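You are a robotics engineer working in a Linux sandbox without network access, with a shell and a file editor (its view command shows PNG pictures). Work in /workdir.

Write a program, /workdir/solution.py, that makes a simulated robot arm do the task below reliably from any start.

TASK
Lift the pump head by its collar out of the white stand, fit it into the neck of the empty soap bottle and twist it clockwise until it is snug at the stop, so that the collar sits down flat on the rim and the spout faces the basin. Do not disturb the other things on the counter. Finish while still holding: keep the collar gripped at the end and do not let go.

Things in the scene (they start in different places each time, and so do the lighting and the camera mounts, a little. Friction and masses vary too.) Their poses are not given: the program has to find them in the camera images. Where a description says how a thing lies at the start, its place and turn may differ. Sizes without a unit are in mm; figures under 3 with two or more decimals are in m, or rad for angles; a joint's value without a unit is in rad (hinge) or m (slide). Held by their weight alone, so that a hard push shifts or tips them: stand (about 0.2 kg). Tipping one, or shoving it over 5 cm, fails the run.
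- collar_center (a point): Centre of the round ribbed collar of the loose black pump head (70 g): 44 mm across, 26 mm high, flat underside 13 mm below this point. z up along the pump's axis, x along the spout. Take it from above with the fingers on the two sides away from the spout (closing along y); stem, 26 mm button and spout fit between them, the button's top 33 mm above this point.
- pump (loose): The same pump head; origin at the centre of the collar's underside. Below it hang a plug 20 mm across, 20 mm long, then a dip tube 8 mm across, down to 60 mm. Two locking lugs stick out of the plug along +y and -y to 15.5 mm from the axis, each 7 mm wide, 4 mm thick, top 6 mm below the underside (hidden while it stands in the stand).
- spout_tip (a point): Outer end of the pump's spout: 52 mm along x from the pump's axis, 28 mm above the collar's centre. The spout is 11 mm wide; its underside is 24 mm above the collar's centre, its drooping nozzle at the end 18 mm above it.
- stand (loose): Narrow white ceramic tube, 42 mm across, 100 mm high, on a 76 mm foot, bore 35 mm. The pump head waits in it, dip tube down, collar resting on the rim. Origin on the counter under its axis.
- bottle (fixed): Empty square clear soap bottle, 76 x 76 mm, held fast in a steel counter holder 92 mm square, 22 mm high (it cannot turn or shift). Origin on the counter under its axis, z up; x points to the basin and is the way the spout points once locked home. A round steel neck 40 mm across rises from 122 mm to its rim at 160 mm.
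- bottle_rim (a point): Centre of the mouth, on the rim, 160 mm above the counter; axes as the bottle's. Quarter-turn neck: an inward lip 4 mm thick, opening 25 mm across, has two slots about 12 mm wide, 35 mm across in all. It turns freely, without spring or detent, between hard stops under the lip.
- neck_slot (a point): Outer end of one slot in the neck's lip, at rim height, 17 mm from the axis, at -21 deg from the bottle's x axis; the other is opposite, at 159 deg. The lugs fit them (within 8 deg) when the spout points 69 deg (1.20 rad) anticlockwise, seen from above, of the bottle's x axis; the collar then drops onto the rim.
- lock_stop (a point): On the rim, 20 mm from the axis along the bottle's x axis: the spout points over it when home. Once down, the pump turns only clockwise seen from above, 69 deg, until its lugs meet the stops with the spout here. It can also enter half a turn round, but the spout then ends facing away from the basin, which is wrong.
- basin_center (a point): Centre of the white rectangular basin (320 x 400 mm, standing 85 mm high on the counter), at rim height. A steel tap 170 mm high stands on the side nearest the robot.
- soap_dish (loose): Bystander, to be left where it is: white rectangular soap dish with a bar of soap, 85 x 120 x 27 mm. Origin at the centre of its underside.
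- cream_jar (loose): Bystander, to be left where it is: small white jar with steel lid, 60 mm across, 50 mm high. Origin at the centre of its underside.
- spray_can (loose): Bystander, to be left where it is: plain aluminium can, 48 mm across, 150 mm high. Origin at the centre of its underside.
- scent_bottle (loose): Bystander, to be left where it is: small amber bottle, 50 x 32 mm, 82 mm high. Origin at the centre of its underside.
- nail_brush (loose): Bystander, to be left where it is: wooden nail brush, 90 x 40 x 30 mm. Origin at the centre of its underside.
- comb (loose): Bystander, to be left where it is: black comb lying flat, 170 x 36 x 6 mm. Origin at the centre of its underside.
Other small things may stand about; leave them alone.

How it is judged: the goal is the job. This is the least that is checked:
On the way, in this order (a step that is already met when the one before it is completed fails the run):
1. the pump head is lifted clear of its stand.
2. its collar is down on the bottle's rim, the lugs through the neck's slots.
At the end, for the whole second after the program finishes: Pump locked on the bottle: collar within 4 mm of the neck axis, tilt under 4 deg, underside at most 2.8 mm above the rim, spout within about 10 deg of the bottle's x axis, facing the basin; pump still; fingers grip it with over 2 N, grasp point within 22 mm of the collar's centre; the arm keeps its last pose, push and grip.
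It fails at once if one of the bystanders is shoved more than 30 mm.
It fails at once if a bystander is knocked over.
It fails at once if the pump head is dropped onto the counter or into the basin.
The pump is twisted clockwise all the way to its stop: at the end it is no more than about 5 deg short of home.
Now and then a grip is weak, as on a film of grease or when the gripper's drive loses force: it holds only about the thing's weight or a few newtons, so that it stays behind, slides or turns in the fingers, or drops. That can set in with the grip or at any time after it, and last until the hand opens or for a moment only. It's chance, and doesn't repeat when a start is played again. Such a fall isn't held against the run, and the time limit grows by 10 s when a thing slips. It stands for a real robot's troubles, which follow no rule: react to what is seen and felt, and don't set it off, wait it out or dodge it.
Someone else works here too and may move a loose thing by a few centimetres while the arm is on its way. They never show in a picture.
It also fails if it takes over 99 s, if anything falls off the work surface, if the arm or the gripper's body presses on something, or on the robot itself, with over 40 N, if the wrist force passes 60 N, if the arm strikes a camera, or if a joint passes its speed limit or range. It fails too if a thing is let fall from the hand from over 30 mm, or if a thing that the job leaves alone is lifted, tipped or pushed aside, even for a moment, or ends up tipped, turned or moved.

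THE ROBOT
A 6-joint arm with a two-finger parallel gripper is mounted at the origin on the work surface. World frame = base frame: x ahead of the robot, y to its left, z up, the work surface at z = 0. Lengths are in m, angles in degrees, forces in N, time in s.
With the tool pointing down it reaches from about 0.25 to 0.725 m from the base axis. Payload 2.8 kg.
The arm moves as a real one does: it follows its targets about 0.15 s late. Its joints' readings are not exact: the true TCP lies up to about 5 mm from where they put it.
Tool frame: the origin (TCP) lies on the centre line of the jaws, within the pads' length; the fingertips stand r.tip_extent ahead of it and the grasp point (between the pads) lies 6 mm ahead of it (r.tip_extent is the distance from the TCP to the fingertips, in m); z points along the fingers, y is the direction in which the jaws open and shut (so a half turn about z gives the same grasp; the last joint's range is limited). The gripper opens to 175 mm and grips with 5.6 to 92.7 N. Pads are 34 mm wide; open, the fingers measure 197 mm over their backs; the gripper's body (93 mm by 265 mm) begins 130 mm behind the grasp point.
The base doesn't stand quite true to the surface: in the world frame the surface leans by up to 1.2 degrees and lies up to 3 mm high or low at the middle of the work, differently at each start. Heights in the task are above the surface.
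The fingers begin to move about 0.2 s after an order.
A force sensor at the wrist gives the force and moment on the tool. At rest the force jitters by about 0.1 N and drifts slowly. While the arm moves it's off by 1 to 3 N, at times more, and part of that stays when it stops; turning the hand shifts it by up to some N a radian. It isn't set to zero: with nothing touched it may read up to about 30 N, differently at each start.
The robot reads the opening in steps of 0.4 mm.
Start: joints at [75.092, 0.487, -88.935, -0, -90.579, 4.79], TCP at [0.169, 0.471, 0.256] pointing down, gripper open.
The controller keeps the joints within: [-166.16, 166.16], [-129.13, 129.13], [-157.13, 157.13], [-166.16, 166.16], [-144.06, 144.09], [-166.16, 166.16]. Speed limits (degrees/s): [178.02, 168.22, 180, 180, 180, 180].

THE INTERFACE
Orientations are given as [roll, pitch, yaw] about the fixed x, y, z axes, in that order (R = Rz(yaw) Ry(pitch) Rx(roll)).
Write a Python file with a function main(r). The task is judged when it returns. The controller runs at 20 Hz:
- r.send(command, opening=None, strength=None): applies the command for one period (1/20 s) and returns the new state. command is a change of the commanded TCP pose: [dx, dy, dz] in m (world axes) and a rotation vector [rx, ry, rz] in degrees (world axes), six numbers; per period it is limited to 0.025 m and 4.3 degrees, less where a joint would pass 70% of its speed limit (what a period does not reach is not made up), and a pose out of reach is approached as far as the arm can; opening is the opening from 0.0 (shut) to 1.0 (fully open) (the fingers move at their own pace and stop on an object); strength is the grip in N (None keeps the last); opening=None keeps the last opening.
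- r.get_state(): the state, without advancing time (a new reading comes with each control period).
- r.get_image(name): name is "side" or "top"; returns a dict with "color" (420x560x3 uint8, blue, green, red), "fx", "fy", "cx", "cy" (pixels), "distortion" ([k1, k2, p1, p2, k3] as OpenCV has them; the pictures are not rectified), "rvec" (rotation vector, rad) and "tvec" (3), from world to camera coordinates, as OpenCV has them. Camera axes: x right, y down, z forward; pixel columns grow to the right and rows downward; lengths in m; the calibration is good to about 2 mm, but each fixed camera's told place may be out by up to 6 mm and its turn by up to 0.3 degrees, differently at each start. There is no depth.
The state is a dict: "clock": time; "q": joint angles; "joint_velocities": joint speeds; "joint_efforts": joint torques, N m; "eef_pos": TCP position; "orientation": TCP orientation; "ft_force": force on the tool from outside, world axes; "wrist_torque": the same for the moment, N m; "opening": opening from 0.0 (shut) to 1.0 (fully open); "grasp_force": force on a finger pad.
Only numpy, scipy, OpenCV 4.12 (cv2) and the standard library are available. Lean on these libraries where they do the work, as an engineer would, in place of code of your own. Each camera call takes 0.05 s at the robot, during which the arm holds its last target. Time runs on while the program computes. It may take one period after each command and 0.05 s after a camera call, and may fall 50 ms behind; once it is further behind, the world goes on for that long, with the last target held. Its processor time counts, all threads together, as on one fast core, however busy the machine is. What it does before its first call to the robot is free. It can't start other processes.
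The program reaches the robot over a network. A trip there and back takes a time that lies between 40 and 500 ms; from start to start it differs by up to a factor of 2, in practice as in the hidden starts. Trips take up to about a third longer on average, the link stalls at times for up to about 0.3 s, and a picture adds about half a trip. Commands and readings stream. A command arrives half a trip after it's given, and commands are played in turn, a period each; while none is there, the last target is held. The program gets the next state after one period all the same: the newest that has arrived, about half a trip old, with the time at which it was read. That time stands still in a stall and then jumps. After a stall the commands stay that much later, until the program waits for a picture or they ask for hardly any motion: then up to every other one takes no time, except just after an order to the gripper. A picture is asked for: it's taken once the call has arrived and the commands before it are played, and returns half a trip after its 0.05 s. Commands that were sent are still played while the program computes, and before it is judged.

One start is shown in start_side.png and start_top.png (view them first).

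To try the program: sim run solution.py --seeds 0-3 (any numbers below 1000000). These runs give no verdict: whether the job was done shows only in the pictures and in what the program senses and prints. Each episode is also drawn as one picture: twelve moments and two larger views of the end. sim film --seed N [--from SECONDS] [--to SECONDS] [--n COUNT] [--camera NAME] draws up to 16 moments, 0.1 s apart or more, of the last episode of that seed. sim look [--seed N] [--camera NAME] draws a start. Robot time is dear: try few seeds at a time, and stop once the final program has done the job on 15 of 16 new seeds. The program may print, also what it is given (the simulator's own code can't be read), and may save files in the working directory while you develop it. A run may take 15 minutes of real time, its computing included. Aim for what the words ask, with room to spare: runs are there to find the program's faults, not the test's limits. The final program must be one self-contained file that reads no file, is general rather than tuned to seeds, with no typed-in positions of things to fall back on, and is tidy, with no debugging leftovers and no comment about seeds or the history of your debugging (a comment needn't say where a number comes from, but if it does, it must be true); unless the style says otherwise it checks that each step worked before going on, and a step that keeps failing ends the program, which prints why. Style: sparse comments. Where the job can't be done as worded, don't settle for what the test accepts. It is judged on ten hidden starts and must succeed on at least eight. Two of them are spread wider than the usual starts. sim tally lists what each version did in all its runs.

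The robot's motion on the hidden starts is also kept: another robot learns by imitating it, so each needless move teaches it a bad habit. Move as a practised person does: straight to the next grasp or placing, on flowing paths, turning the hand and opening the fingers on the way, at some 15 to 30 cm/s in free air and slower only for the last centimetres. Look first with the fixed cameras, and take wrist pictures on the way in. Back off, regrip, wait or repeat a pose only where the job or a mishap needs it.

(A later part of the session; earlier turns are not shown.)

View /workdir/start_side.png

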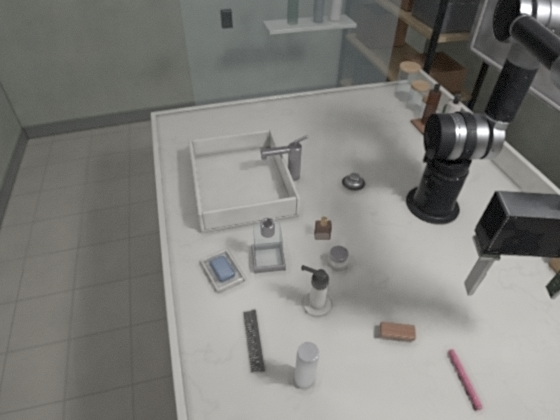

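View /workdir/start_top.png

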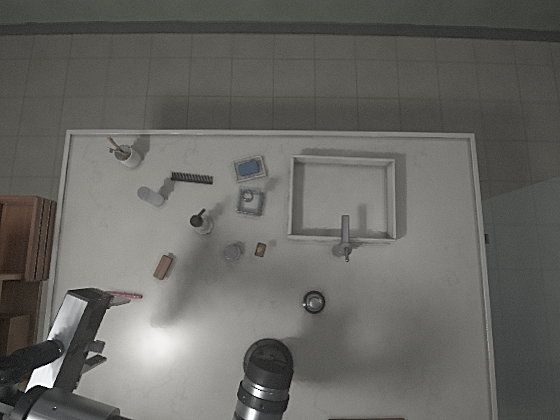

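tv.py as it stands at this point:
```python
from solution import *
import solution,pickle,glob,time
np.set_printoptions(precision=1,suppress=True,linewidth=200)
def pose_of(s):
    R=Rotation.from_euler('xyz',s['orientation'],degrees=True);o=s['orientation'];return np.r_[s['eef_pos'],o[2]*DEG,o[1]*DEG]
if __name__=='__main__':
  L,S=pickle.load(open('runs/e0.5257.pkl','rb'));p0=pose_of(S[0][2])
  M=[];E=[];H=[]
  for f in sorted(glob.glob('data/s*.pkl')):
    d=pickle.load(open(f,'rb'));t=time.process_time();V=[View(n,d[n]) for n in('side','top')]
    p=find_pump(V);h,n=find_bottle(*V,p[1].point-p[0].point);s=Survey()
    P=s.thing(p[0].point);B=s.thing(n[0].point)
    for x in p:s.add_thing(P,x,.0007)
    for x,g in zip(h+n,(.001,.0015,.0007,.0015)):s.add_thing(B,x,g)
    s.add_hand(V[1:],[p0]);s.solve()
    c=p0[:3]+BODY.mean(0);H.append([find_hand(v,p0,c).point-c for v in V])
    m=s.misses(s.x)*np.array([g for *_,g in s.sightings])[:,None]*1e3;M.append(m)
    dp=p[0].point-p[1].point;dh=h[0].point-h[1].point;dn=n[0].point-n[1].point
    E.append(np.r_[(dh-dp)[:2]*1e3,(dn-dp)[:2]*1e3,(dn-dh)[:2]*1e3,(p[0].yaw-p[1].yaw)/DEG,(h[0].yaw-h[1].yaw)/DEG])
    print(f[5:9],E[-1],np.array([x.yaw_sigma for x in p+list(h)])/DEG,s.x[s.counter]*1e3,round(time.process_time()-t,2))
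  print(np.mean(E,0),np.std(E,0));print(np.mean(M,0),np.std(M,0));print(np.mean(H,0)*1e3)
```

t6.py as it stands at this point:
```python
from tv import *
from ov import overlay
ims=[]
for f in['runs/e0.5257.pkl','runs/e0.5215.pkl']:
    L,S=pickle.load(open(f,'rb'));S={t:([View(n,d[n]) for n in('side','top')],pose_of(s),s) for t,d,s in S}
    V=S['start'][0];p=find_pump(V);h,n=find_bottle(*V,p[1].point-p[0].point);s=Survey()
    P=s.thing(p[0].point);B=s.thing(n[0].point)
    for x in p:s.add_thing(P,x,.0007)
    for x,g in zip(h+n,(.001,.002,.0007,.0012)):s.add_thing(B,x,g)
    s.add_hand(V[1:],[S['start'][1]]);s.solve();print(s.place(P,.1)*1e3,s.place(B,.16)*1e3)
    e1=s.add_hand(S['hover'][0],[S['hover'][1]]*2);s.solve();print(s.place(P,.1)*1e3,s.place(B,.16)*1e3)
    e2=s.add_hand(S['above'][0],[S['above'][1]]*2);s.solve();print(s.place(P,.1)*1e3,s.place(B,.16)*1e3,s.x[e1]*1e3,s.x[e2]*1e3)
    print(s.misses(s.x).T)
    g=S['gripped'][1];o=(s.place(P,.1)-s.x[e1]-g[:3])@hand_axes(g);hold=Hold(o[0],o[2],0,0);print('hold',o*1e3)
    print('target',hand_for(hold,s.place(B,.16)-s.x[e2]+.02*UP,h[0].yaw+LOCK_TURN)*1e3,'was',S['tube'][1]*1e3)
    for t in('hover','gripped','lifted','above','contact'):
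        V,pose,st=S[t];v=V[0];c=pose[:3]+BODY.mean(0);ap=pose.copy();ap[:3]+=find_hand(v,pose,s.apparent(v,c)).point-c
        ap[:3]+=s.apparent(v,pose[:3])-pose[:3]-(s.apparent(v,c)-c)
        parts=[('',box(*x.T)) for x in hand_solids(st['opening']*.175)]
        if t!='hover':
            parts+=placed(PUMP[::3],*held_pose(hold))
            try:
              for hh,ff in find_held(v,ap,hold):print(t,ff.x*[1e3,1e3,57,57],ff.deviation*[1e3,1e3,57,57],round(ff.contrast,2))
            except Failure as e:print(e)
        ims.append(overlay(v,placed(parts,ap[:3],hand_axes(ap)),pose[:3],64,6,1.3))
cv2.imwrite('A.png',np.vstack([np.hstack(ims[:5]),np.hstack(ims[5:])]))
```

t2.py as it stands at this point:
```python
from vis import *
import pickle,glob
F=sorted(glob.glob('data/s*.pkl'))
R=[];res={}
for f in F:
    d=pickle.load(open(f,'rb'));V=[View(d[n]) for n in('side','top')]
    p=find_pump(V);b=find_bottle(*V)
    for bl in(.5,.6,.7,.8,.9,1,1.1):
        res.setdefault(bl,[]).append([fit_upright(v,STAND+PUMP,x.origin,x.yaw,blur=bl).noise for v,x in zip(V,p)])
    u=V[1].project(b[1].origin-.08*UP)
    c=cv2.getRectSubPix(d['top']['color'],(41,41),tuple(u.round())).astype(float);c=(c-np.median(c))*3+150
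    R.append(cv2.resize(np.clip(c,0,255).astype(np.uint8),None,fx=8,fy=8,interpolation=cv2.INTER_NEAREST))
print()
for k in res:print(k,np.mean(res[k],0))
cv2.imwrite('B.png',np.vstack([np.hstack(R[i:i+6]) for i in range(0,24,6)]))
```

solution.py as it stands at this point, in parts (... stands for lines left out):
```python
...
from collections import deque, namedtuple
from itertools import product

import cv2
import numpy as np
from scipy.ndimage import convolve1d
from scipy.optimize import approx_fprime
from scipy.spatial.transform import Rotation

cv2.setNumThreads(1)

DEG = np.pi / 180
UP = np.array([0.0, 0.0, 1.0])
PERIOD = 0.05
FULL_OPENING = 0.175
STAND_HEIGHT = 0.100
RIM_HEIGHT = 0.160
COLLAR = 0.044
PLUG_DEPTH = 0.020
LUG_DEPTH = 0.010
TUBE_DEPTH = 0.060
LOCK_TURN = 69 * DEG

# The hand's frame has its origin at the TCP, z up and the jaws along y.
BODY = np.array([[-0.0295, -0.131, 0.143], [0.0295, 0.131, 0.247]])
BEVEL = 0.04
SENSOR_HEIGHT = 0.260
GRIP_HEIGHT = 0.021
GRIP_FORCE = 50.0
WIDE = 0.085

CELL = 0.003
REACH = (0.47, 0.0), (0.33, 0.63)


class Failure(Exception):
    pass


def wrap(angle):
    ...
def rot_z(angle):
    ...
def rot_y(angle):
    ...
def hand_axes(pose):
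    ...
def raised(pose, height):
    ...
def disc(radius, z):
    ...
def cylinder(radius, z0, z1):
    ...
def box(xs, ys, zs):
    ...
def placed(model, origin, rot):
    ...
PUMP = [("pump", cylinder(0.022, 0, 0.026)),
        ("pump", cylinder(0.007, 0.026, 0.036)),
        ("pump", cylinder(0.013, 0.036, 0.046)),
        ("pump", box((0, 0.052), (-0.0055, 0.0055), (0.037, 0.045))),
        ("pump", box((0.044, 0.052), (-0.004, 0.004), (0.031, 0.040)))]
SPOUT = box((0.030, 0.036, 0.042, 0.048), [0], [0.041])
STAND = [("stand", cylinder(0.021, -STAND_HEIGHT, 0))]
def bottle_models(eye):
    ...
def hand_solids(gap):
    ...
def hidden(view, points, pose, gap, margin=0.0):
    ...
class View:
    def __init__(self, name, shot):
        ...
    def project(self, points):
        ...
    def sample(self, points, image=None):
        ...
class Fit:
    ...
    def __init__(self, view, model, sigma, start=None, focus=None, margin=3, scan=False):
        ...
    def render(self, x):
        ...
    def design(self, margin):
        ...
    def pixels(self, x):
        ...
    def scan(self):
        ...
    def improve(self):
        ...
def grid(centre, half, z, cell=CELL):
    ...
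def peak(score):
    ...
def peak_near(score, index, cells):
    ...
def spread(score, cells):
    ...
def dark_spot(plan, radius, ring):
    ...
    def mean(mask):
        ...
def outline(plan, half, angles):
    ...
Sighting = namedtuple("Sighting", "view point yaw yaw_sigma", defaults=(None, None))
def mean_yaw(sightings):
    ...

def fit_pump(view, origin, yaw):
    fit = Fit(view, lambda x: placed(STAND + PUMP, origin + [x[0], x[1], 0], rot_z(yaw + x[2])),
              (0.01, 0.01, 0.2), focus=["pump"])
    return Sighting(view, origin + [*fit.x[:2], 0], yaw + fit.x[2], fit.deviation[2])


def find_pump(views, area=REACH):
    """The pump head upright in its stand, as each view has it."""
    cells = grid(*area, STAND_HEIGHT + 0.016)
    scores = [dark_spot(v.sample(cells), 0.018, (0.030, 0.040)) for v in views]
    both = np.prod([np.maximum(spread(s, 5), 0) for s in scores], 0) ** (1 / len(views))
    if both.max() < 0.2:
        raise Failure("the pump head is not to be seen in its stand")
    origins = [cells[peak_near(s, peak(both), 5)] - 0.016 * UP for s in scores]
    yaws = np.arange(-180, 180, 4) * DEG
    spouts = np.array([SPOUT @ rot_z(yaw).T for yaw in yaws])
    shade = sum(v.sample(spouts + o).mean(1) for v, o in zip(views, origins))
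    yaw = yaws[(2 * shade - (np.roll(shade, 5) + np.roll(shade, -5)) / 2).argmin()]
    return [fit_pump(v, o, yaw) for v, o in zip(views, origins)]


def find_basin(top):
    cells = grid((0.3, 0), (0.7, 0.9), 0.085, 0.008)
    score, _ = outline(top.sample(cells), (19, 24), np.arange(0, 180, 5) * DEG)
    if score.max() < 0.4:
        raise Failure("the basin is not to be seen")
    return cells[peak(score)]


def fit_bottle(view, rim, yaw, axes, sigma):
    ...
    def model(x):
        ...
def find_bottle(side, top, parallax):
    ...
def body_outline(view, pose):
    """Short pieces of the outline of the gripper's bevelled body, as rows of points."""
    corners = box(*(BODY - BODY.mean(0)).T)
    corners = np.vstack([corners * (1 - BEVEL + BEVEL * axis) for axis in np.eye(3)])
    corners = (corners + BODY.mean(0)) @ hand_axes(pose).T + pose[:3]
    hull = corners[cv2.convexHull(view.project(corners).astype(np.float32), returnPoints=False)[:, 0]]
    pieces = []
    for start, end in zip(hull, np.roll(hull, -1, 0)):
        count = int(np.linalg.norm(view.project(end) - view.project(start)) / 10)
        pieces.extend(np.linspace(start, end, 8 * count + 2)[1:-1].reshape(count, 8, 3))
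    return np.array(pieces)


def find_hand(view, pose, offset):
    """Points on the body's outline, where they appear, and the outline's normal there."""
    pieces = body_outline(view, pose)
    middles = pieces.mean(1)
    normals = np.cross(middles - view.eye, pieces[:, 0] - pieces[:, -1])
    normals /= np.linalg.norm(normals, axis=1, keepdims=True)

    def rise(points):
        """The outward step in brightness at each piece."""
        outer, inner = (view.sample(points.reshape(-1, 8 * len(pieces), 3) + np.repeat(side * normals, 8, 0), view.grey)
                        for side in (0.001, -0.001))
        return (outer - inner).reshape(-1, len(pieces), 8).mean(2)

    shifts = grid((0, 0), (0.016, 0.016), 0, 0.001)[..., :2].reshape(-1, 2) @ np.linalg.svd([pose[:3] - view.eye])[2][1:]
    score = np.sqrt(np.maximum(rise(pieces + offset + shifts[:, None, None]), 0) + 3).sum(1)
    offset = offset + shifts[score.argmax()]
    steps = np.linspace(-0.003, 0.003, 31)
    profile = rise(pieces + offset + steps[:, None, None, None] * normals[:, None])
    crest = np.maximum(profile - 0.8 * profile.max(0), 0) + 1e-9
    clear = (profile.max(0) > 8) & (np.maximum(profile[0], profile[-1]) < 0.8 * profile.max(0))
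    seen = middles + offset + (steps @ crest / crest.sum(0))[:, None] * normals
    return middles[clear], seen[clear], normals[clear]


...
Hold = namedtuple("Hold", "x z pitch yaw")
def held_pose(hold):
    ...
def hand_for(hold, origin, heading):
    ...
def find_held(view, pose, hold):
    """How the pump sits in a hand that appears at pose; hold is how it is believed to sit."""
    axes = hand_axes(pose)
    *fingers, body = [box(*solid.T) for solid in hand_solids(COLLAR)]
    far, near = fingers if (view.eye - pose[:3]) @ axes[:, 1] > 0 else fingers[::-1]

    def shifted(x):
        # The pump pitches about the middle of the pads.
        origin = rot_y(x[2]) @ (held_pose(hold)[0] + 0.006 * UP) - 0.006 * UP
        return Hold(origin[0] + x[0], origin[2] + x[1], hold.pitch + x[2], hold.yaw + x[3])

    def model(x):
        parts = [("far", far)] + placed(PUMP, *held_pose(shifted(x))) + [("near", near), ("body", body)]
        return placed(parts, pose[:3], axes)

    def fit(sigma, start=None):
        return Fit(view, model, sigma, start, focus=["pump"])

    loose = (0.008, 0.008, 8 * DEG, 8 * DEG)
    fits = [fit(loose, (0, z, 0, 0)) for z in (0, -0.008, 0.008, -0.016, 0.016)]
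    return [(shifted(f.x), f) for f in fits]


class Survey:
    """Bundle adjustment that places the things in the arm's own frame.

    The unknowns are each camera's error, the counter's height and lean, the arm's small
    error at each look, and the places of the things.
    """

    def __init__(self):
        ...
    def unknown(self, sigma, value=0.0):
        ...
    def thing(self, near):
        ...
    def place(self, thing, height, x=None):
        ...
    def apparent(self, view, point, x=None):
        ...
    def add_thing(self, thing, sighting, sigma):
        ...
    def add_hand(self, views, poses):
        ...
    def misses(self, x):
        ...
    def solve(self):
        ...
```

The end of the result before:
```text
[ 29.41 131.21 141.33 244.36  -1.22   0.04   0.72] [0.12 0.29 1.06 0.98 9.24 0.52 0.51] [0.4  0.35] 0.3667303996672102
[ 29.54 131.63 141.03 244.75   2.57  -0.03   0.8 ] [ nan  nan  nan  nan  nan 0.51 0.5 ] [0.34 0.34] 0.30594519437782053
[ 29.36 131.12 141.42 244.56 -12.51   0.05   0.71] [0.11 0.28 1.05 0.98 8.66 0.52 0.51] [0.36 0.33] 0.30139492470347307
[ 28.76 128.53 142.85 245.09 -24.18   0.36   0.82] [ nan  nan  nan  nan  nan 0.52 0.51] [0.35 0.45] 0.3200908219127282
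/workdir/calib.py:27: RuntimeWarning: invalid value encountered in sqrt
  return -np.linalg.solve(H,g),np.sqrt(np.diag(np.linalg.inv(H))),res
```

```bash
cd /workdir; python3 - <<'E'
s=open('solution.py').read()
s=s.replace("BEVEL = 0.04\n","").replace("[[-0.0295, -0.131, 0.143], [0.0295, 0.131, 0.247]]","[[-0.0294, -0.1313, 0.1412], [0.0294, 0.1313, 0.2446]]")
s=s.replace('''    corners = box(*(BODY - BODY.mean(0)).T)
    corners = np.vstack([corners * (1 - BEVEL + BEVEL * axis) for axis in np.eye(3)])
    corners = (corners + BODY.mean(0)) @ hand_axes(pose).T + pose[:3]''','''    corners = box(*BODY.T) @ hand_axes(pose).T + pose[:3]''').replace("gripper's bevelled body","gripper's body")
open('solution.py','w').write(s)
s=open('t6.py').read()
s=s.replace("ap[:3]+=find_hand(v,pose,s.apparent(v,c)).point-c","e=s.add_hand([v],[pose]);s.solve();ap[:3]=s.apparent(v,pose[:3]+s.x[e])").replace("        ap[:3]+=s.apparent(v,pose[:3])-pose[:3]-(s.apparent(v,c)-c)\n","").replace("print(s.misses(s.x).T)","print(s.misses(s.x)[:12])").replace("find_held(v,ap,hold):","find_held(v,ap,hold)[::2]:")
open('t6.py','w').write(s)
E
cat > t8.py <<'E'
from tv import *
np.set_printoptions(precision=2)
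X=[[],[]]
def pm(y):
    return [("pump", cylinder(0.022+y[0], y[1], 0.026+y[2])),("pump", cylinder(0.007, 0.026, 0.036)),("pump", cylinder(0.013+y[3], 0.036, 0.046)),
        ("pump", box((0, 0.052+y[4]), (-0.0055-y[5], 0.0055+y[5]), (0.037+y[6], 0.045+y[7]))),("pump", box((0.044+y[8], 0.052+y[4]), (-0.004, 0.004), (0.031, 0.040)))]
for f in sorted(glob.glob('data/s*.pkl')):
    d=pickle.load(open(f,'rb'));V=[View(n,d[n]) for n in('side','top')]
    for i,p in enumerate(find_pump(V)):
        F=Fit(p.view,lambda x:placed(STAND+pm(x[3:]),p.point+[x[0],x[1],0],rot_z(p.yaw+x[2])),(.01,.01,.05,.002,.0002,.002,.002,.002,.002,.002,.002,.002),focus=['pump']);X[i].append(F.x*1e3)
for x in X:print(np.median(x,0),np.std(x,0))
E
export OPENBLAS_NUM_THREADS=1; python3 t6.py; python3 t8.py
```

View /workdir/A.png

```text
[546.  285.   99.7] [464.6  44.8 161.5]
[547.6 282.9 100.1] [465.7  42.4 161.7]
[547.  282.5 100.2] [465.3  41.7 161.9] [-1.1  0.5  0. ] [ 1.   0.2 -0.1]
[-0.1  0.3  0.1  0.3 -0.1 -0.  -0.5 -0.   0.3 -0.2 -0.2  0. ]
hold [  6.9  -3.1 -21.3]
target [ 457.7   43.9  203.3 -343.1    0. ] was [ 461.2   46.6  218.6 -346.8   -0. ]
the thing to be measured is hidden
lifted [ 0.6  6.5  4.7 -1. ] [1.  2.  4.4 7.6] 0.45
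lifted [ 0.6  6.5  4.7 -1.4] [1.  2.  4.3 7.7] 0.45
lifted [ 0.6  6.5  4.7 -1.1] [1.  2.  4.3 7.6] 0.45
above [-1.5  2.7  2.1 -3.6] [0.3 0.7 1.1 2.2] 0.68
above [-1.4  3.4  2.2 -2.8] [0.3 0.9 1.2 2.4] 0.68
above [-1.4  3.2  2.2 -2.9] [0.3 0.9 1.1 2.3] 0.68
contact [-1.7  1.7  7.7 -4.5] [0.4 0.9 1.9 3.1] 0.68
contact [-1.6  2.5  7.1 -2.1] [0.3 0.8 1.3 2.3] 0.68
contact [-1.6  2.7  7.2 -1.9] [0.3 0.9 1.3 2.4] 0.68
[537.7 226.   99.2] [437.2 -63.2 160.3]
[538.4 224.9  98.3] [437.8 -64.6 158.9]
[538.3 224.8  97.9] [437.4 -64.7 158.1] [-0.4  0.7  0.1] [0.6 0.2 0.6]
[-0.1  0.1  0.1  0.1  0.8  0.  -0.1  0.3 -0.1  0.2 -0.2  0.7]
hold [ -0.4  -2.3 -23.7]
target [ 437.2  -65.2  201.1 -524.8    0. ] was [ 439.2  -64.3  218.6 -517.1    0. ]
gripped [ 0.3  2.7 -1.1  1.5] [0.6 1.2 1.1 1. ] 0.69
gripped [ 1.   4.6 -0.8  2.7] [0.7 1.3 1.1 1.1] 0.69
gripped [ 1.   4.6 -0.8  2.7] [0.7 1.3 1.1 1.1] 0.69
lifted [-0.  -0.8 -2.6  0.4] [0.5 0.9 0.8 0.9] 0.69
lifted [ 0.5  1.  -2.5  1.2] [0.6 1.1 1.  0.9] 0.7
lifted [ 0.5  0.7 -2.6  1.1] [0.6 1.1 1.  0.9] 0.7
above [ 0.9  2.2 -2.8  1.4] [0.3 0.7 1.6 2.9] 0.52
above [ 0.8  3.2 -3.4  4.1] [0.3 1.  1.2 2.8] 0.52
above [ 2.8 14.9 -2.5 -4.2] [1.3 2.1 3.7 6.4] -0.68
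contact [ 0.9 -5.6  0.8 -1.7] [0.6 2.5 3.  5.3] -0.03
contact [-0.8  5.8 -9.1 -6.7] [0.4 1.  1.9 3.1] 0.67
contact [-0.8  6.3 -9.  -5.8] [0.4 1.4 2.1 3.8] 0.67
[-0.36 -0.72 -4.91 -0.93  0.04 -0.91 -1.41 -0.83 -1.47 -0.05 -1.07  0.43] [ 0.36  0.47 10.24  0.52  0.02  0.85  0.53  0.78  0.46  0.48  0.73  0.49]
[ 0.23  0.09 -2.88 -0.78  0.01 -0.62 -0.   -1.14 -0.98 -0.27 -0.58  0.25] [0.33 0.31 6.71 0.3  0.   0.44 0.3  1.01 0.29 0.29 0.39 0.35]
```

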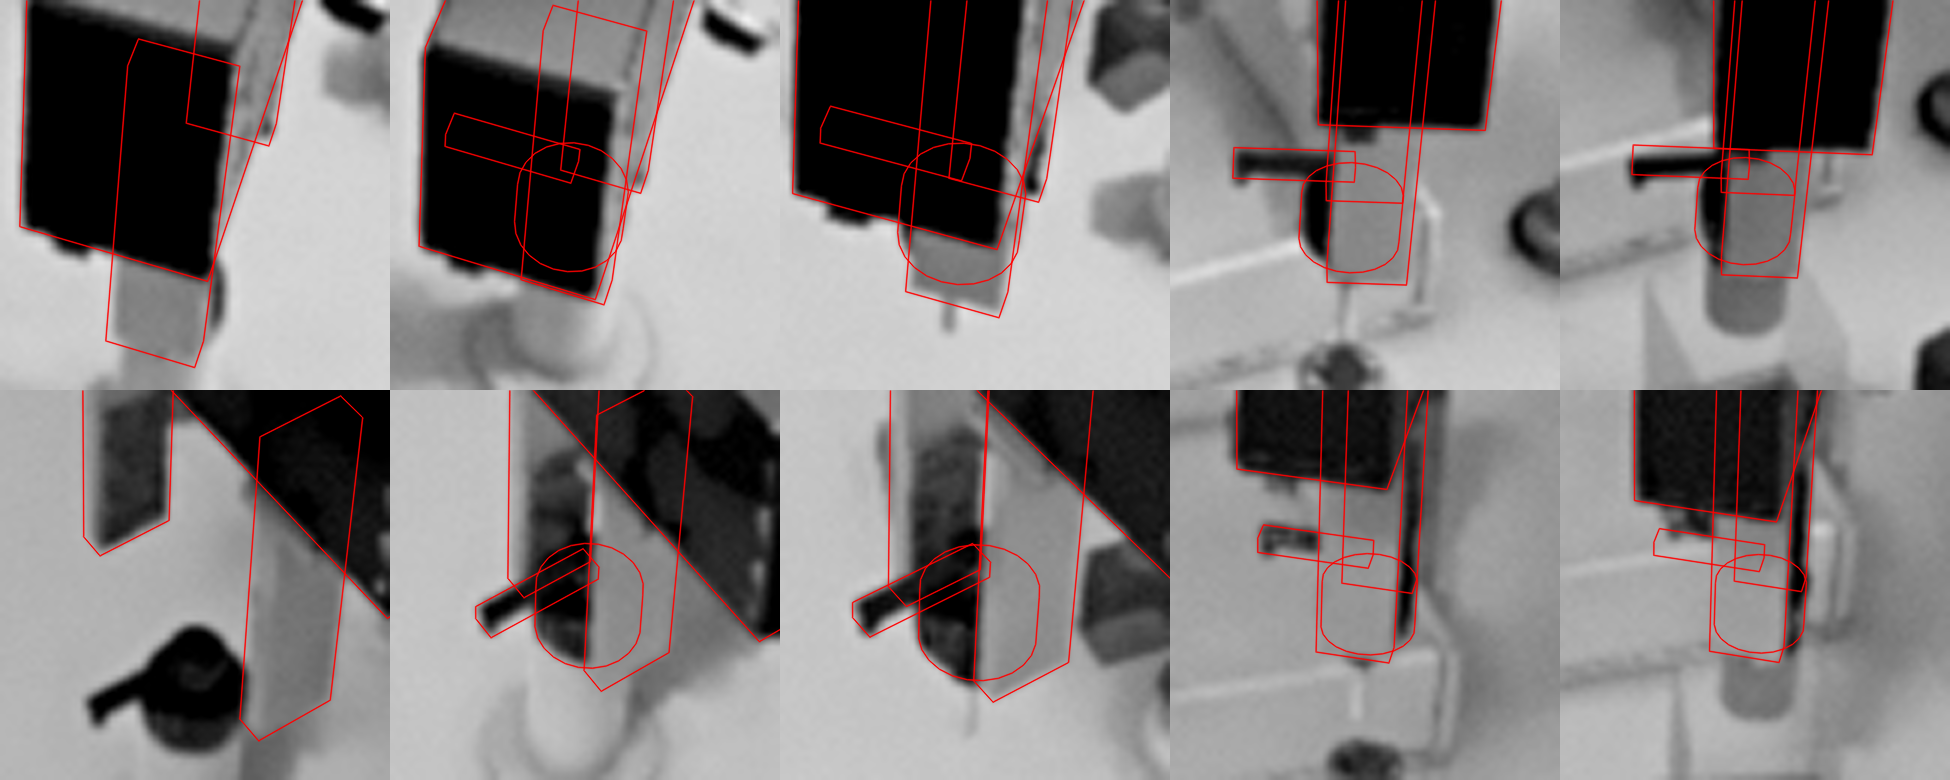

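```bash
cd /workdir; python3 - <<'E'
s=open('solution.py').read()
a=s.index("PUMP = [");b=s.index("SPOUT = ")
s=s[:a]+'''# The black pump looks about 0.8 mm smaller all round than it is.
PUMP = [("pump", cylinder(0.0212, 0.0008, 0.0252)),
        ("pump", cylinder(0.007, 0.025, 0.037)),
        ("pump", cylinder(0.0123, 0.0368, 0.0452)),
        ("pump", box((0, 0.0512), (-0.0048, 0.0048), (0.0376, 0.0443))),
        ("pump", box((0.0448, 0.0512), (-0.0035, 0.0035), (0.0318, 0.040)))]
'''+s[b:]
a=s.index("def find_pump");b=s.index("def find_basin")
s=s[:a]+'''def pump_score(view, cells):
    return dark_spot(view.sample(cells + 0.016 * UP), 0.018, (0.030, 0.040))


def spout_direction(views, origins):
    yaws = np.arange(-180, 180, 4) * DEG
    spouts = np.array([SPOUT @ rot_z(yaw).T for yaw in yaws])
    shade = sum(view.sample(spouts + origin).mean(1) for view, origin in zip(views, origins))
    return yaws[(4 * shade - np.roll(shade, 5) - np.roll(shade, -5)).argmin()]


def find_pump(views):
    """The pump head upright in its stand, as each view has it."""
    cells = grid(*REACH, STAND_HEIGHT)
    scores = [pump_score(view, cells) for view in views]
    both = np.sqrt(np.prod([np.maximum(spread(score, 5), 0) for score in scores], 0))
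    if both.max() < 0.25:
        raise Failure("the pump head is not to be seen in its stand")
    origins = [cells[peak_near(score, peak(both), 5)] for score in scores]
    yaw = spout_direction(views, origins)
    return [fit_pump(view, origin, yaw) for view, origin in zip(views, origins)]


def find_pump_again(view, last, hand):
    """The pump head near its last sighting by the same camera, the hand now being close by."""
    cells = grid(last.point[:2], (0.12, 0.12), STAND_HEIGHT)
    distance = np.linalg.norm(cells - last.point, axis=2)
    others = np.maximum(pump_score(last.view, cells), 0) * (distance > 0.025)
    score = (pump_score(view, cells) - others) * (distance < 0.08)
    score[hidden(view, cells + 0.016 * UP, hand, WIDE, 0.008)] = 0
    if score.max() < 0.2:
        raise Failure("the pump head is no longer in its stand")
    origin = cells[peak(score)]
    return fit_pump(view, origin, last.yaw if distance[peak(score)] < 0.005 else spout_direction([view], [origin]))


'''+s[b:]
a=s.index("    def fit(sigma, start=None)");b=s.index("class Survey")
s=s[:a]+'''    fits = []
    for slide in (0, -0.008, 0.008, -0.016, 0.016):
        try:
            fits.append(Fit(view, model, (0.008, 0.008, 6 * DEG, 4 * DEG), (0, slide, 0, 0), focus=["pump"]))
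        except Failure:
            continue
        if fits[0].contrast > 0.4:
            break
    best = max(fits, key=lambda fit: fit.contrast, default=None)
    if best is None or best.contrast < 0.25:
        return None
    return shifted(best.x)


'''+s[b:]
s=s.replace('''hold is how it is believed to sit."""''','''None if it cannot be made out."""''')
s=s.replace('''    seen = middles + offset + (steps''','''    clear &= (abs(view.project(middles) - view.centre) < view.centre - 12).all(1)
    seen = middles + offset + (steps''')
s=s.replace("GRIP_FORCE = 50.0","GRIP_FORCE = 60.0")
s+='''

# ---------------------------------------------------------------- motion

class Arm:
    """Streams poses of the hand and keeps the latest readings."""

    def __init__(self, robot):
        self.robot = robot
        self.recent = deque(maxlen=3)
        self.take(robot.get_state())
        self.pose = np.r_[self.actual[:4], 0]

    def take(self, state):
        self.state = state
        _, pitch, yaw = np.array(state["orientation"]) * DEG
        q = np.array(state["q"]) * DEG
        self.actual = np.r_[state["eef_pos"], q[0] - q[5] + wrap(yaw - q[0] + q[5]), pitch]
        self.wrench = np.r_[state["ft_force"], state["wrist_torque"]]
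        self.recent.append(self.wrench)
        self.gap = state["opening"] * FULL_OPENING
        self.squeeze = state["grasp_force"]

    def step(self, pose, **gripper):
        turn = Rotation.from_matrix(hand_axes(pose) @ hand_axes(self.pose).T).as_rotvec(degrees=True)
        self.take(self.robot.send(np.r_[pose[:3] - self.pose[:3], turn], **gripper))
        self.pose = np.array(pose)

    def wait(self, seconds, until=lambda: False):
        for _ in range(round(seconds / PERIOD)):
            if until():
                return True
            self.step(self.pose)
        return until()

    def catch_up(self):
        """Waits until the readings show the commands sent so far."""
        self.wait(1.2, lambda: abs(self.actual - self.pose)[:4] @ [1, 1, 1, 0.1] < 0.0025)

    def route(self, *legs, ease=0.5):
        """A path through (pose, speed) legs with its corners, start and end rounded off."""
        points, times = [self.pose], [0.0]
        for pose, speed in legs:
            change = pose - points[-1]
            points.append(pose)
            times.append(times[-1] + max(np.linalg.norm(change[:3]) / speed, abs(change[3:]).sum() / TURN_RATE, 1e-3))
        clock = np.arange(-ease / 2, times[-1] + ease / 2, PERIOD) + PERIOD
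        path = np.transpose([np.interp(clock, times, values) for values in np.transpose(points)])
        window = np.hanning(2 * round(ease / PERIOD / 2) + 3)[1:-1]
        return convolve1d(path, window / window.sum(), axis=0, mode="nearest")

    def move(self, *legs, ease=0.5, abort=lambda: False, **gripper):
        """Follows the legs; False if abort cut the move short."""
        for pose in self.route(*legs, ease=ease):
            if abort():
                return False
            self.step(pose, **gripper)
            gripper = {}
        return True

    def lower(self, goal, earliest, lowest):
        """Moves over goal and down until something is felt, at the soonest at height earliest.

        The command never runs far ahead of the late readings, which bounds the force.
        Returns the Touch, or None on reaching the height lowest.
        """
        start = np.r_[goal[:2], earliest, goal[3:]]
        level = np.r_[goal[:2], max(earliest, self.pose[2] - 0.008), goal[3:]]
        path = self.route((level, 0.05), (start, 0.12), (raised(start, lowest - earliest), 0.008), ease=0.4)
        free = deque([np.mean(self.recent, 0)] * 8, maxlen=8)
        index = 0
        for _ in range(len(path) + 200):
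            self.rest = np.mean(list(free)[:5], 0)
            near = self.actual[2] < earliest + 0.001
            if min(w[2] for w in list(self.recent)[1:]) - self.rest[2] > (2.0 if near else 6.0):
                return self.touch()
            if self.actual[2] < lowest + 0.001:
                return None
            free.append(self.wrench)
            floor = max(min(self.actual[2], earliest) - 0.0045, min(self.actual[2], goal[2] + 0.001) - 0.003)
            index += index < len(path) - 1 and path[index + 1, 2] > floor
            self.step(path[index])
        raise Failure("the arm does not follow its commands")

    def touch(self):
        height = self.actual[2] + (self.wrench - self.rest)[2] / 30000
        loads = [w - self.rest for w in list(self.recent)[1:]]
        eased = np.r_[self.pose[:2], height - 0.001, self.pose[3:]]
        for pose in np.linspace(self.pose, eased, 4)[1:]:
            self.step(pose)
            loads.append(self.wrench - self.rest)
        return Touch(height, np.mean(loads, 0))

    def look(self, *names):
        self.wait(0.15)
        views, poses = [], []
        for name in names:
            views.append(View(name, self.robot.get_image(name)))
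            self.take(self.robot.get_state())
            poses.append(self.actual)
        return views, poses

    def open(self, gap):
        self.step(self.pose, opening=gap / FULL_OPENING)
        if not self.wait(2.0, lambda: self.gap > gap - 0.003):
            raise Failure("the fingers do not open")

    def close(self):
        self.step(self.pose, opening=0.0, strength=GRIP_FORCE)
        self.wait(2.0, lambda: self.squeeze > 2 and self.gap < COLLAR + 0.003)
        self.wait(0.15)

    def on_collar(self):
        return abs(self.gap - COLLAR) < 0.003

    def firm(self):
        return self.on_collar() and self.squeeze > 0.9 * GRIP_FORCE


# ---------------------------------------------------------------- the job

class Aim:
    """Where the neck may really be, as weighted guesses: along and across the spout, and turn."""

    def __init__(self):
        draw = np.random.default_rng(0).standard_normal((3000, 3)) * [0.0013, 0.0016, 2.5 * DEG]
        self.guesses = draw * np.where(np.arange(len(draw)) % 3, 1, 2.5)[:, None]
        self.weights = np.ones(len(draw))
        self.best = np.zeros(3)

    def blocked(self, by_lugs, spot):
        """Takes in a try that landed on the lip, at spot in the pump's frame."""
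        miss = self.best - self.guesses
        off = np.hypot(*miss[:, :2].T)

        def beyond(value, limit):
            return expit((value - limit) / 0.0003)

        if by_lugs:
            likely = 0
            for side in (-1, 1):
                caught = np.maximum(beyond(abs(miss[:, 0] - side * 0.014 * miss[:, 2]), 0.0025), beyond(side * miss[:, 1], 0.0018))
                likely = likely + caught * expit(side * spot[1] / 0.004)
            likely *= 1 - beyond(off, 0.003)
        else:
            likely = beyond(off, 0.0025) * np.exp(3 * (miss[:, :2] @ spot / (off * 0.010 + 1e-9) - np.hypot(*spot) / 0.010))
        self.weights *= likely + 0.003
        scaled = self.guesses * [1, 1, 0.014]
        chance = np.exp(-cdist(scaled[:500], scaled, "sqeuclidean") / (2 * 0.0012 ** 2)) @ self.weights
        self.best = self.guesses[chance.argmax()]


class Job:
    def __init__(self, robot):
        self.arm = Arm(robot)
        self.survey = Survey()

    def run(self):
        self.survey_scene()
        for _ in range(4):
            if self.grasp() and self.carry():
                break
            print("no sure hold on the pump head: taking it again")
            self.put_back()
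        else:
            raise Failure("the pump head could not be lifted out of its stand")
        self.inspect("side", "top")
        for _ in range(4):
            self.insert()
            if self.lock():
                return
        raise Failure("the pump head could not be locked in the neck")

    def survey_scene(self):
        survey = self.survey
        views = [View(name, self.arm.robot.get_image(name)) for name in ("side", "top")]
        pump = find_pump(views)
        holder, rim = find_bottle(*views, pump[1].point - pump[0].point)
        self.pump, self.bottle = survey.thing(pump[0].point), survey.thing(rim[0].point)
        for sighting in pump:
            survey.add_thing(self.pump, sighting, 0.0006)
        for sighting, sigma in zip(holder + rim, (0.001, 0.0018, 0.0006, 0.001)):
            survey.add_thing(self.bottle, sighting, sigma)
        survey.add_hand(views, [self.arm.actual] * 2)
        survey.solve()
        self.side, self.last_seen = views[0], pump[0]
        self.spout, self.home = mean_yaw(pump), mean_yaw(holder)

    def grasp_pose(self, error=0):
        origin = self.survey.place(self.pump, STAND_HEIGHT) - error
        return np.r_[origin + GRIP_HEIGHT * UP, reachable_yaw(origin, self.spout), 0]

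    def approach_view(self):
        """The pose on the way in, nearest the pump, that leaves its surroundings in view."""
        grasp = self.grasp_pose()
        back = np.r_[self.arm.pose[:2] - grasp[:2], 0, 0, 0]
        back /= max(np.linalg.norm(back), 0.12)
        around = grid(grasp[:2], (0.04, 0.04), grasp[2] + 0.015, 0.02)
        poses = [raised(grasp, up) + out * back for up in np.arange(0.09, 0.2, 0.02) for out in np.arange(0.04, 0.15, 0.02)]
        return min(poses, key=lambda p: np.linalg.norm(p - grasp) + hidden(self.side, around, p, WIDE, 0.012).mean())

    def grasp(self):
        arm, survey = self.arm, self.survey
        legs = [(self.approach_view(), TRAVEL)]
        if arm.pose[2] < self.grasp_pose()[2] + 0.07:
            legs.insert(0, (np.r_[arm.pose[:2], self.grasp_pose()[2] + 0.09, arm.pose[3:]], 0.15))
        arm.move(*legs, ease=0.7, opening=WIDE / FULL_OPENING)
        views, poses = arm.look("side", "top")
        error = survey.add_hand(views, poses)
        seen = find_pump_again(views[0], self.last_seen, poses[0])
        if np.linalg.norm(seen.point - self.last_seen.point) > 0.002 or abs(wrap(seen.yaw - self.last_seen.yaw)) > 5 * DEG:
            print("the pump head has been moved")
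            self.pump, self.spout = survey.thing(seen.point), seen.yaw
            survey.add_thing(self.pump, seen, 0.0006)
        self.last_seen = seen
        survey.solve()
        self.grasped = self.grasp_pose(survey.x[error])
        if abs(wrap(self.spout - self.grasped[3])) > 25 * DEG:
            raise Failure("the spout points where the wrist cannot follow")
        arm.move((raised(self.grasped, 0.08), 0.2), (raised(self.grasped, 0.015), 0.16), (self.grasped, 0.06))
        arm.close()
        if arm.on_collar() and not arm.firm():
            self.regrip()
        origin = (self.grasped[:3] - GRIP_HEIGHT * UP - arm.actual[:3]) @ hand_axes(arm.actual)
        self.hold = Hold(origin[0], origin[2], 0.0, wrap(self.spout - arm.actual[3]))
        self.rim = survey.place(self.bottle, RIM_HEIGHT)
        return arm.firm()

    def regrip(self):
        print("the grip is weak: renewing it")
        self.arm.open(COLLAR + 0.012)
        self.arm.close()

    def over_neck(self, height, heading, shift=np.zeros(2)):
        """The hand's pose that has the collar's underside at height above the rim."""
        return hand_for(self.hold, self.rim + np.r_[shift, height], heading)

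    def spout_in_view(self, pose):
        origin, rot = held_pose(self.hold)
        return not hidden(self.side, (SPOUT @ rot.T + origin) @ hand_axes(pose).T + pose[:3], pose, COLLAR, 0.007).any()

    def neck_view(self):
        """The pose over the neck, turned least from the entry, that shows the spout."""
        turns = sorted(np.arange(-50, 55, 5) * DEG, key=abs)
        poses = [self.over_neck(TUBE_DEPTH + 0.016, self.home + LOCK_TURN + turn) for turn in turns]
        return next(filter(self.spout_in_view, poses), poses[0])

    def carry(self):
        """Lifts the pump head and brings it over the neck; False if the grip gives way."""
        arm = self.arm
        end = self.neck_view()
        top = np.r_[self.grasped[:2], end[2], self.grasped[3:]]

        def losing():
            near_stand = np.linalg.norm(arm.pose[:2] - top[:2]) < np.linalg.norm(arm.pose[:2] - end[:2])
            return not arm.on_collar() or near_stand and not arm.firm()

        return arm.move((raised(self.grasped, 0.02), 0.1), (top, 0.2), (end, TRAVEL), ease=0.7, abort=losing)

    def put_back(self):
        """Returns whatever is still in the fingers to the stand and lets go."""
        arm, stand = self.arm, self.grasped
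        arm.catch_up()
        if arm.gap > 0.01 and arm.pose[2] > stand[2] + 0.002:
            if np.linalg.norm(arm.pose[:2] - stand[:2]) > 0.008:
                clear = stand[2] + TUBE_DEPTH + 0.055
                arm.move((np.r_[arm.pose[:2], max(clear, arm.pose[2]), arm.pose[3:]], 0.15), (raised(stand, clear - stand[2]), 0.15))
            slack = 0.022 if arm.on_collar() else 0.045
            arm.lower(stand, min(stand[2] + slack, arm.pose[2]), stand[2] - 0.001)
        arm.open(WIDE)

    def inspect(self, *cameras):
        """Looks at the hand by the neck and takes in the arm's error there and any slip."""
        arm, survey = self.arm, self.survey
        views, poses = arm.look(*cameras)
        if not arm.on_collar():
            raise Failure("the collar has slipped out of the fingers")
        error = survey.add_hand(views, poses)
        survey.solve()
        self.rim = survey.place(self.bottle, RIM_HEIGHT) - survey.x[error]
        hand = np.r_[survey.apparent(views[0], poses[0][:3] + survey.x[error]), poses[0][3:]]
        seen = find_held(views[0], hand, self.hold)
        print("DBG held", np.round(np.multiply(self.hold, [1e3, 1e3, 57.3, 57.3]), 1), seen and np.round(np.subtract(seen, self.hold) * [1e3, 1e3, 57.3, 57.3], 1), "rim", np.round(self.rim * 1e3, 1))
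        if seen and (abs(np.subtract(seen, self.hold)) > [0.003, 0.004, 6 * DEG, 7 * DEG]).any():
            print("the pump head has shifted in the fingers")
            self.hold = seen

    def insert(self):
        """Lowers the plug and the lugs through the neck until the collar sits on the rim."""
        arm, aim = self.arm, Aim()
        for _ in range(8):
            heading = self.home + LOCK_TURN + aim.best[2]
            self.shift = rot_z(heading)[:2, :2] @ aim.best[:2]
            seat = self.over_neck(0, heading, self.shift)
            touch = arm.lower(seat, min(seat[2] + PLUG_DEPTH + 0.003, arm.pose[2]), seat[2] - 0.005)
            gap = (touch.height if touch else arm.actual[2]) - seat[2]
            print("DBG touch", arm.state["clock"], round(gap * 1e3, 1), touch and touch.load.round(2), aim.best * [1e3, 1e3, 57.3])
            if touch and gap < LUG_DEPTH / 2 and arm.firm():
                self.rim[2] += gap
                self.heading = heading
                return
            if not touch or not arm.firm() or touch.load[2] < 5:
                self.regrip()
                self.inspect("side")
                gap = arm.actual[2] - self.over_neck(0, heading)[2]
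                if gap < LUG_DEPTH / 2:
                    self.rim[2] += gap
                    self.heading = arm.actual[3] + self.hold.yaw
                    return
            if touch:
                by_lugs = gap < (LUG_DEPTH + PLUG_DEPTH) / 2
                print("the lugs landed on the lip" if by_lugs else "the plug landed on the lip")
                aim.blocked(by_lugs, self.contact_spot(touch.load, gap))
            arm.move((raised(arm.pose, 0.004), 0.03), ease=0.2)
            arm.wait(1.5, lambda: arm.wrench[2] - arm.rest[2] < 1.0)
            arm.wait(0.15)
        raise Failure("the pump head does not go into the neck")

    def contact_spot(self, load, depth):
        """Where the load acts, depth below the collar, as seen from the pump's axis."""
        axes = rot_z(self.arm.pose[3] + self.hold.yaw)
        force, moment = load[:3] @ axes, load[3:] @ axes
        lever = SENSOR_HEIGHT - self.hold.z + depth
        spot = np.array([-moment[1] - lever * force[0], moment[0] - lever * force[1]]) / force[2] - [self.hold.x, 0]
        print("DBG spot", spot * 1e3)
        return spot * min(1, 0.012 / np.hypot(*spot)) * min(1, force[2] / 8)

    def twist(self):
        """Turns the seated pump clockwise about its axis; True if a stop is felt."""
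        arm, rate, press = self.arm, 0.0, -0.001
        for _ in range(160):
            load = np.mean(arm.recent, 0) - arm.rest
            actual = arm.actual[3] + self.hold.yaw
            if load[5] > STOP_TORQUE and actual < self.home + 15 * DEG or load[5] > 3 * STOP_TORQUE:
                return True
            if actual < self.home - 10 * DEG:
                break
            floor = max(min(actual, self.home + 2 * DEG) - 4 * DEG, self.home - 12 * DEG)
            rate = min(rate + 10 * DEG, TURN_RATE, 5 * (self.heading - floor))
            self.heading -= max(rate, 0) * PERIOD
            if actual < self.home + LOCK_TURN - 10 * DEG:
                press += 4e-6 * np.clip(load[2] - 5, -5, 10)
            arm.step(self.over_neck(press, self.heading, self.shift))
        return False

    def lock(self):
        """Twists the pump home and checks it there; False if it has to be inserted anew."""
        arm = self.arm
        for _ in range(3):
            stopped = self.twist()
            print("DBG stop", stopped, arm.state["clock"], (arm.actual[3] + self.hold.yaw - self.home) / DEG, (arm.wrench - arm.rest).round(2))
            seat_height = self.rim[2]
            self.inspect("side")
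            self.rim[2] = seat_height
            self.heading = arm.actual[3] + self.hold.yaw
            seated = arm.actual[2] - self.over_neck(0, self.heading)[2] < 0.004
            if stopped and seated and arm.firm() and abs(self.heading - self.home) < 8 * DEG:
                return True
            print("the pump head is not yet home")
            raise Failure("todo")
        return False


def reachable_yaw(place, yaw):
    """The yaw of the hand nearest to yaw that the last joint can reach over place."""
    bearing = np.arctan2(place[1], place[0])
    return bearing + np.clip(wrap(yaw - bearing), -155 * DEG, 155 * DEG)


def main(r):
    try:
        Job(r).run()
        print("the pump head is locked on the bottle")
    except Failure as reason:
        print("stopped:", reason)
'''
s=s.replace("WIDE = 0.085\n","WIDE = 0.085\nTRAVEL = 0.26\nTURN_RATE = 70 * DEG\nSTOP_TORQUE = 0.25\n")
s=s.replace("from scipy.spatial.transform import Rotation\n","from scipy.spatial.distance import cdist\nfrom scipy.spatial.transform import Rotation\nfrom scipy.special import expit\n")
s=s.replace("class Arm:",'''# The hand's height at first contact, and the mean force and moment that followed.
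Touch = namedtuple("Touch", "height load")


class Arm:''')
open('solution.py','w').write(s)
E
cat > wrap.py <<'E'


_main = main
def main(r):
    import pickle
    class Proxy:
        tip_extent=r.tip_extent
        def __init__(s): s.log=[];s.looks=[];s.cmd=np.zeros(6);s.fresh=True
        def get_state(s): return r.get_state()
        def send(s,c,**k):
            s.cmd=s.cmd+c;st=r.send(c,**k);s.log.append((s.cmd,k,st));s.fresh=True;return st
        def get_image(s,n):
            d=r.get_image(n)
            if s.fresh:s.looks.append([])
            s.fresh=False;s.looks[-1].append((n,d,r.get_state()));return d
    p=Proxy()
    try:_main(p)
    finally:
        k='%.4f'%p.looks[0][0][1]['tvec'][0];print('KEY',k)
        pickle.dump(dict(log=p.log,looks=p.looks),open('runs/k%s.pkl'%k,'wb'))
E
cat > dev.sh <<'E'
#!/bin/bash
cat solution.py $2 wrap.py > dev.py; sim run dev.py --seeds $1 > dev.log
python3 - <<'P'
import re,os
t=open('dev.log').read();print(re.sub(r'  peaks \(.*?\): ','  ',t).replace('  printed:\n',''))
for s,k in re.findall(r'seed (\d+): (?:.*\n)*?\s+KEY (\S+)',t):os.replace(f'runs/k{k}.pkl',f'runs/r{s}.pkl')
P
E
cat > lg.py <<'E'
import pickle,sys,numpy as np
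np.set_printoptions(precision=1,suppress=True,linewidth=200)
D=pickle.load(open(f'runs/r{sys.argv[1]}.pkl','rb'));a,b,n=float(sys.argv[2]),float(sys.argv[3]),int(sys.argv[4])
s0=D['looks'][0][0][2]
for c,k,s in D['log'][::n]:
    if a<=s['clock']<=b:print('%.2f'%s['clock'],np.r_[(c[:3]+s0['eef_pos'])*1e3,c[5]+s0['orientation'][2]],np.r_[s['eef_pos']*1e3,s['orientation'][2]],s['ft_force'],(s['wrist_torque']*100).round(),'%.1f %.1f'%(s['opening']*175,s['grasp_force']),k or '')
print([[round(x[2]['clock'],2) for x in g] for g in D['looks']])
E
chmod +x dev.sh; ./dev.sh 1-2
```

```text
seed 1: ran (23.93 s, 0.85 s of it while the program computed)
  {'wrist_N': 23.42, 'joint_speed': 0.39}
    DBG held [  0.1 -21.8   0.   -0. ] [-0.5  0.7  1.7 -1. ] rim [464.8  41.8 161.7]
    DBG touch 19.2083 -0.1 [-1.5   0.15  7.66  0.03  0.45  0.  ] [0. 0. 0.]
    DBG stop True 21.2917 -0.27124911044141364 [-0.12 -3.44 20.25 -1.45  0.31  0.29]
    DBG held [  0.1 -21.8   0.   -0. ] [ 1.5  0.6 -1.9  0.7] rim [465.2  42.3 162.4]
    the pump head is locked on the bottle
    KEY 0.5257
seed 2: ran (28.91 s, 0.97 s of it while the program computed)
  {'wrist_N': 22.94, 'joint_speed': 0.39}
    no sure hold on the pump head: taking it again
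    DBG held [ -0.1 -21.8   0.    0. ] [-1.3  1.6  1.6  2.1] rim [ 495.4 -170.7  156.8]
    DBG touch 24.075 0.8 [-1.34  1.36  9.44  0.3   0.47 -0.01] [0. 0. 0.]
    DBG stop True 26.625 -2.834369442172493 [-1.25 -1.45 18.   -0.4   0.5   0.32]
    DBG held [ -0.1 -21.8   0.    0. ] [ 2.7 -1.4 -1.7  0.3] rim [ 495.8 -169.8  157.9]
    the pump head is locked on the bottle
    KEY 0.5532
seed 1 drawn, picture: /workdir/pics/film_30_1.png
seed 2 drawn, picture: /workdir/pics/film_30_2.png
2 run
```

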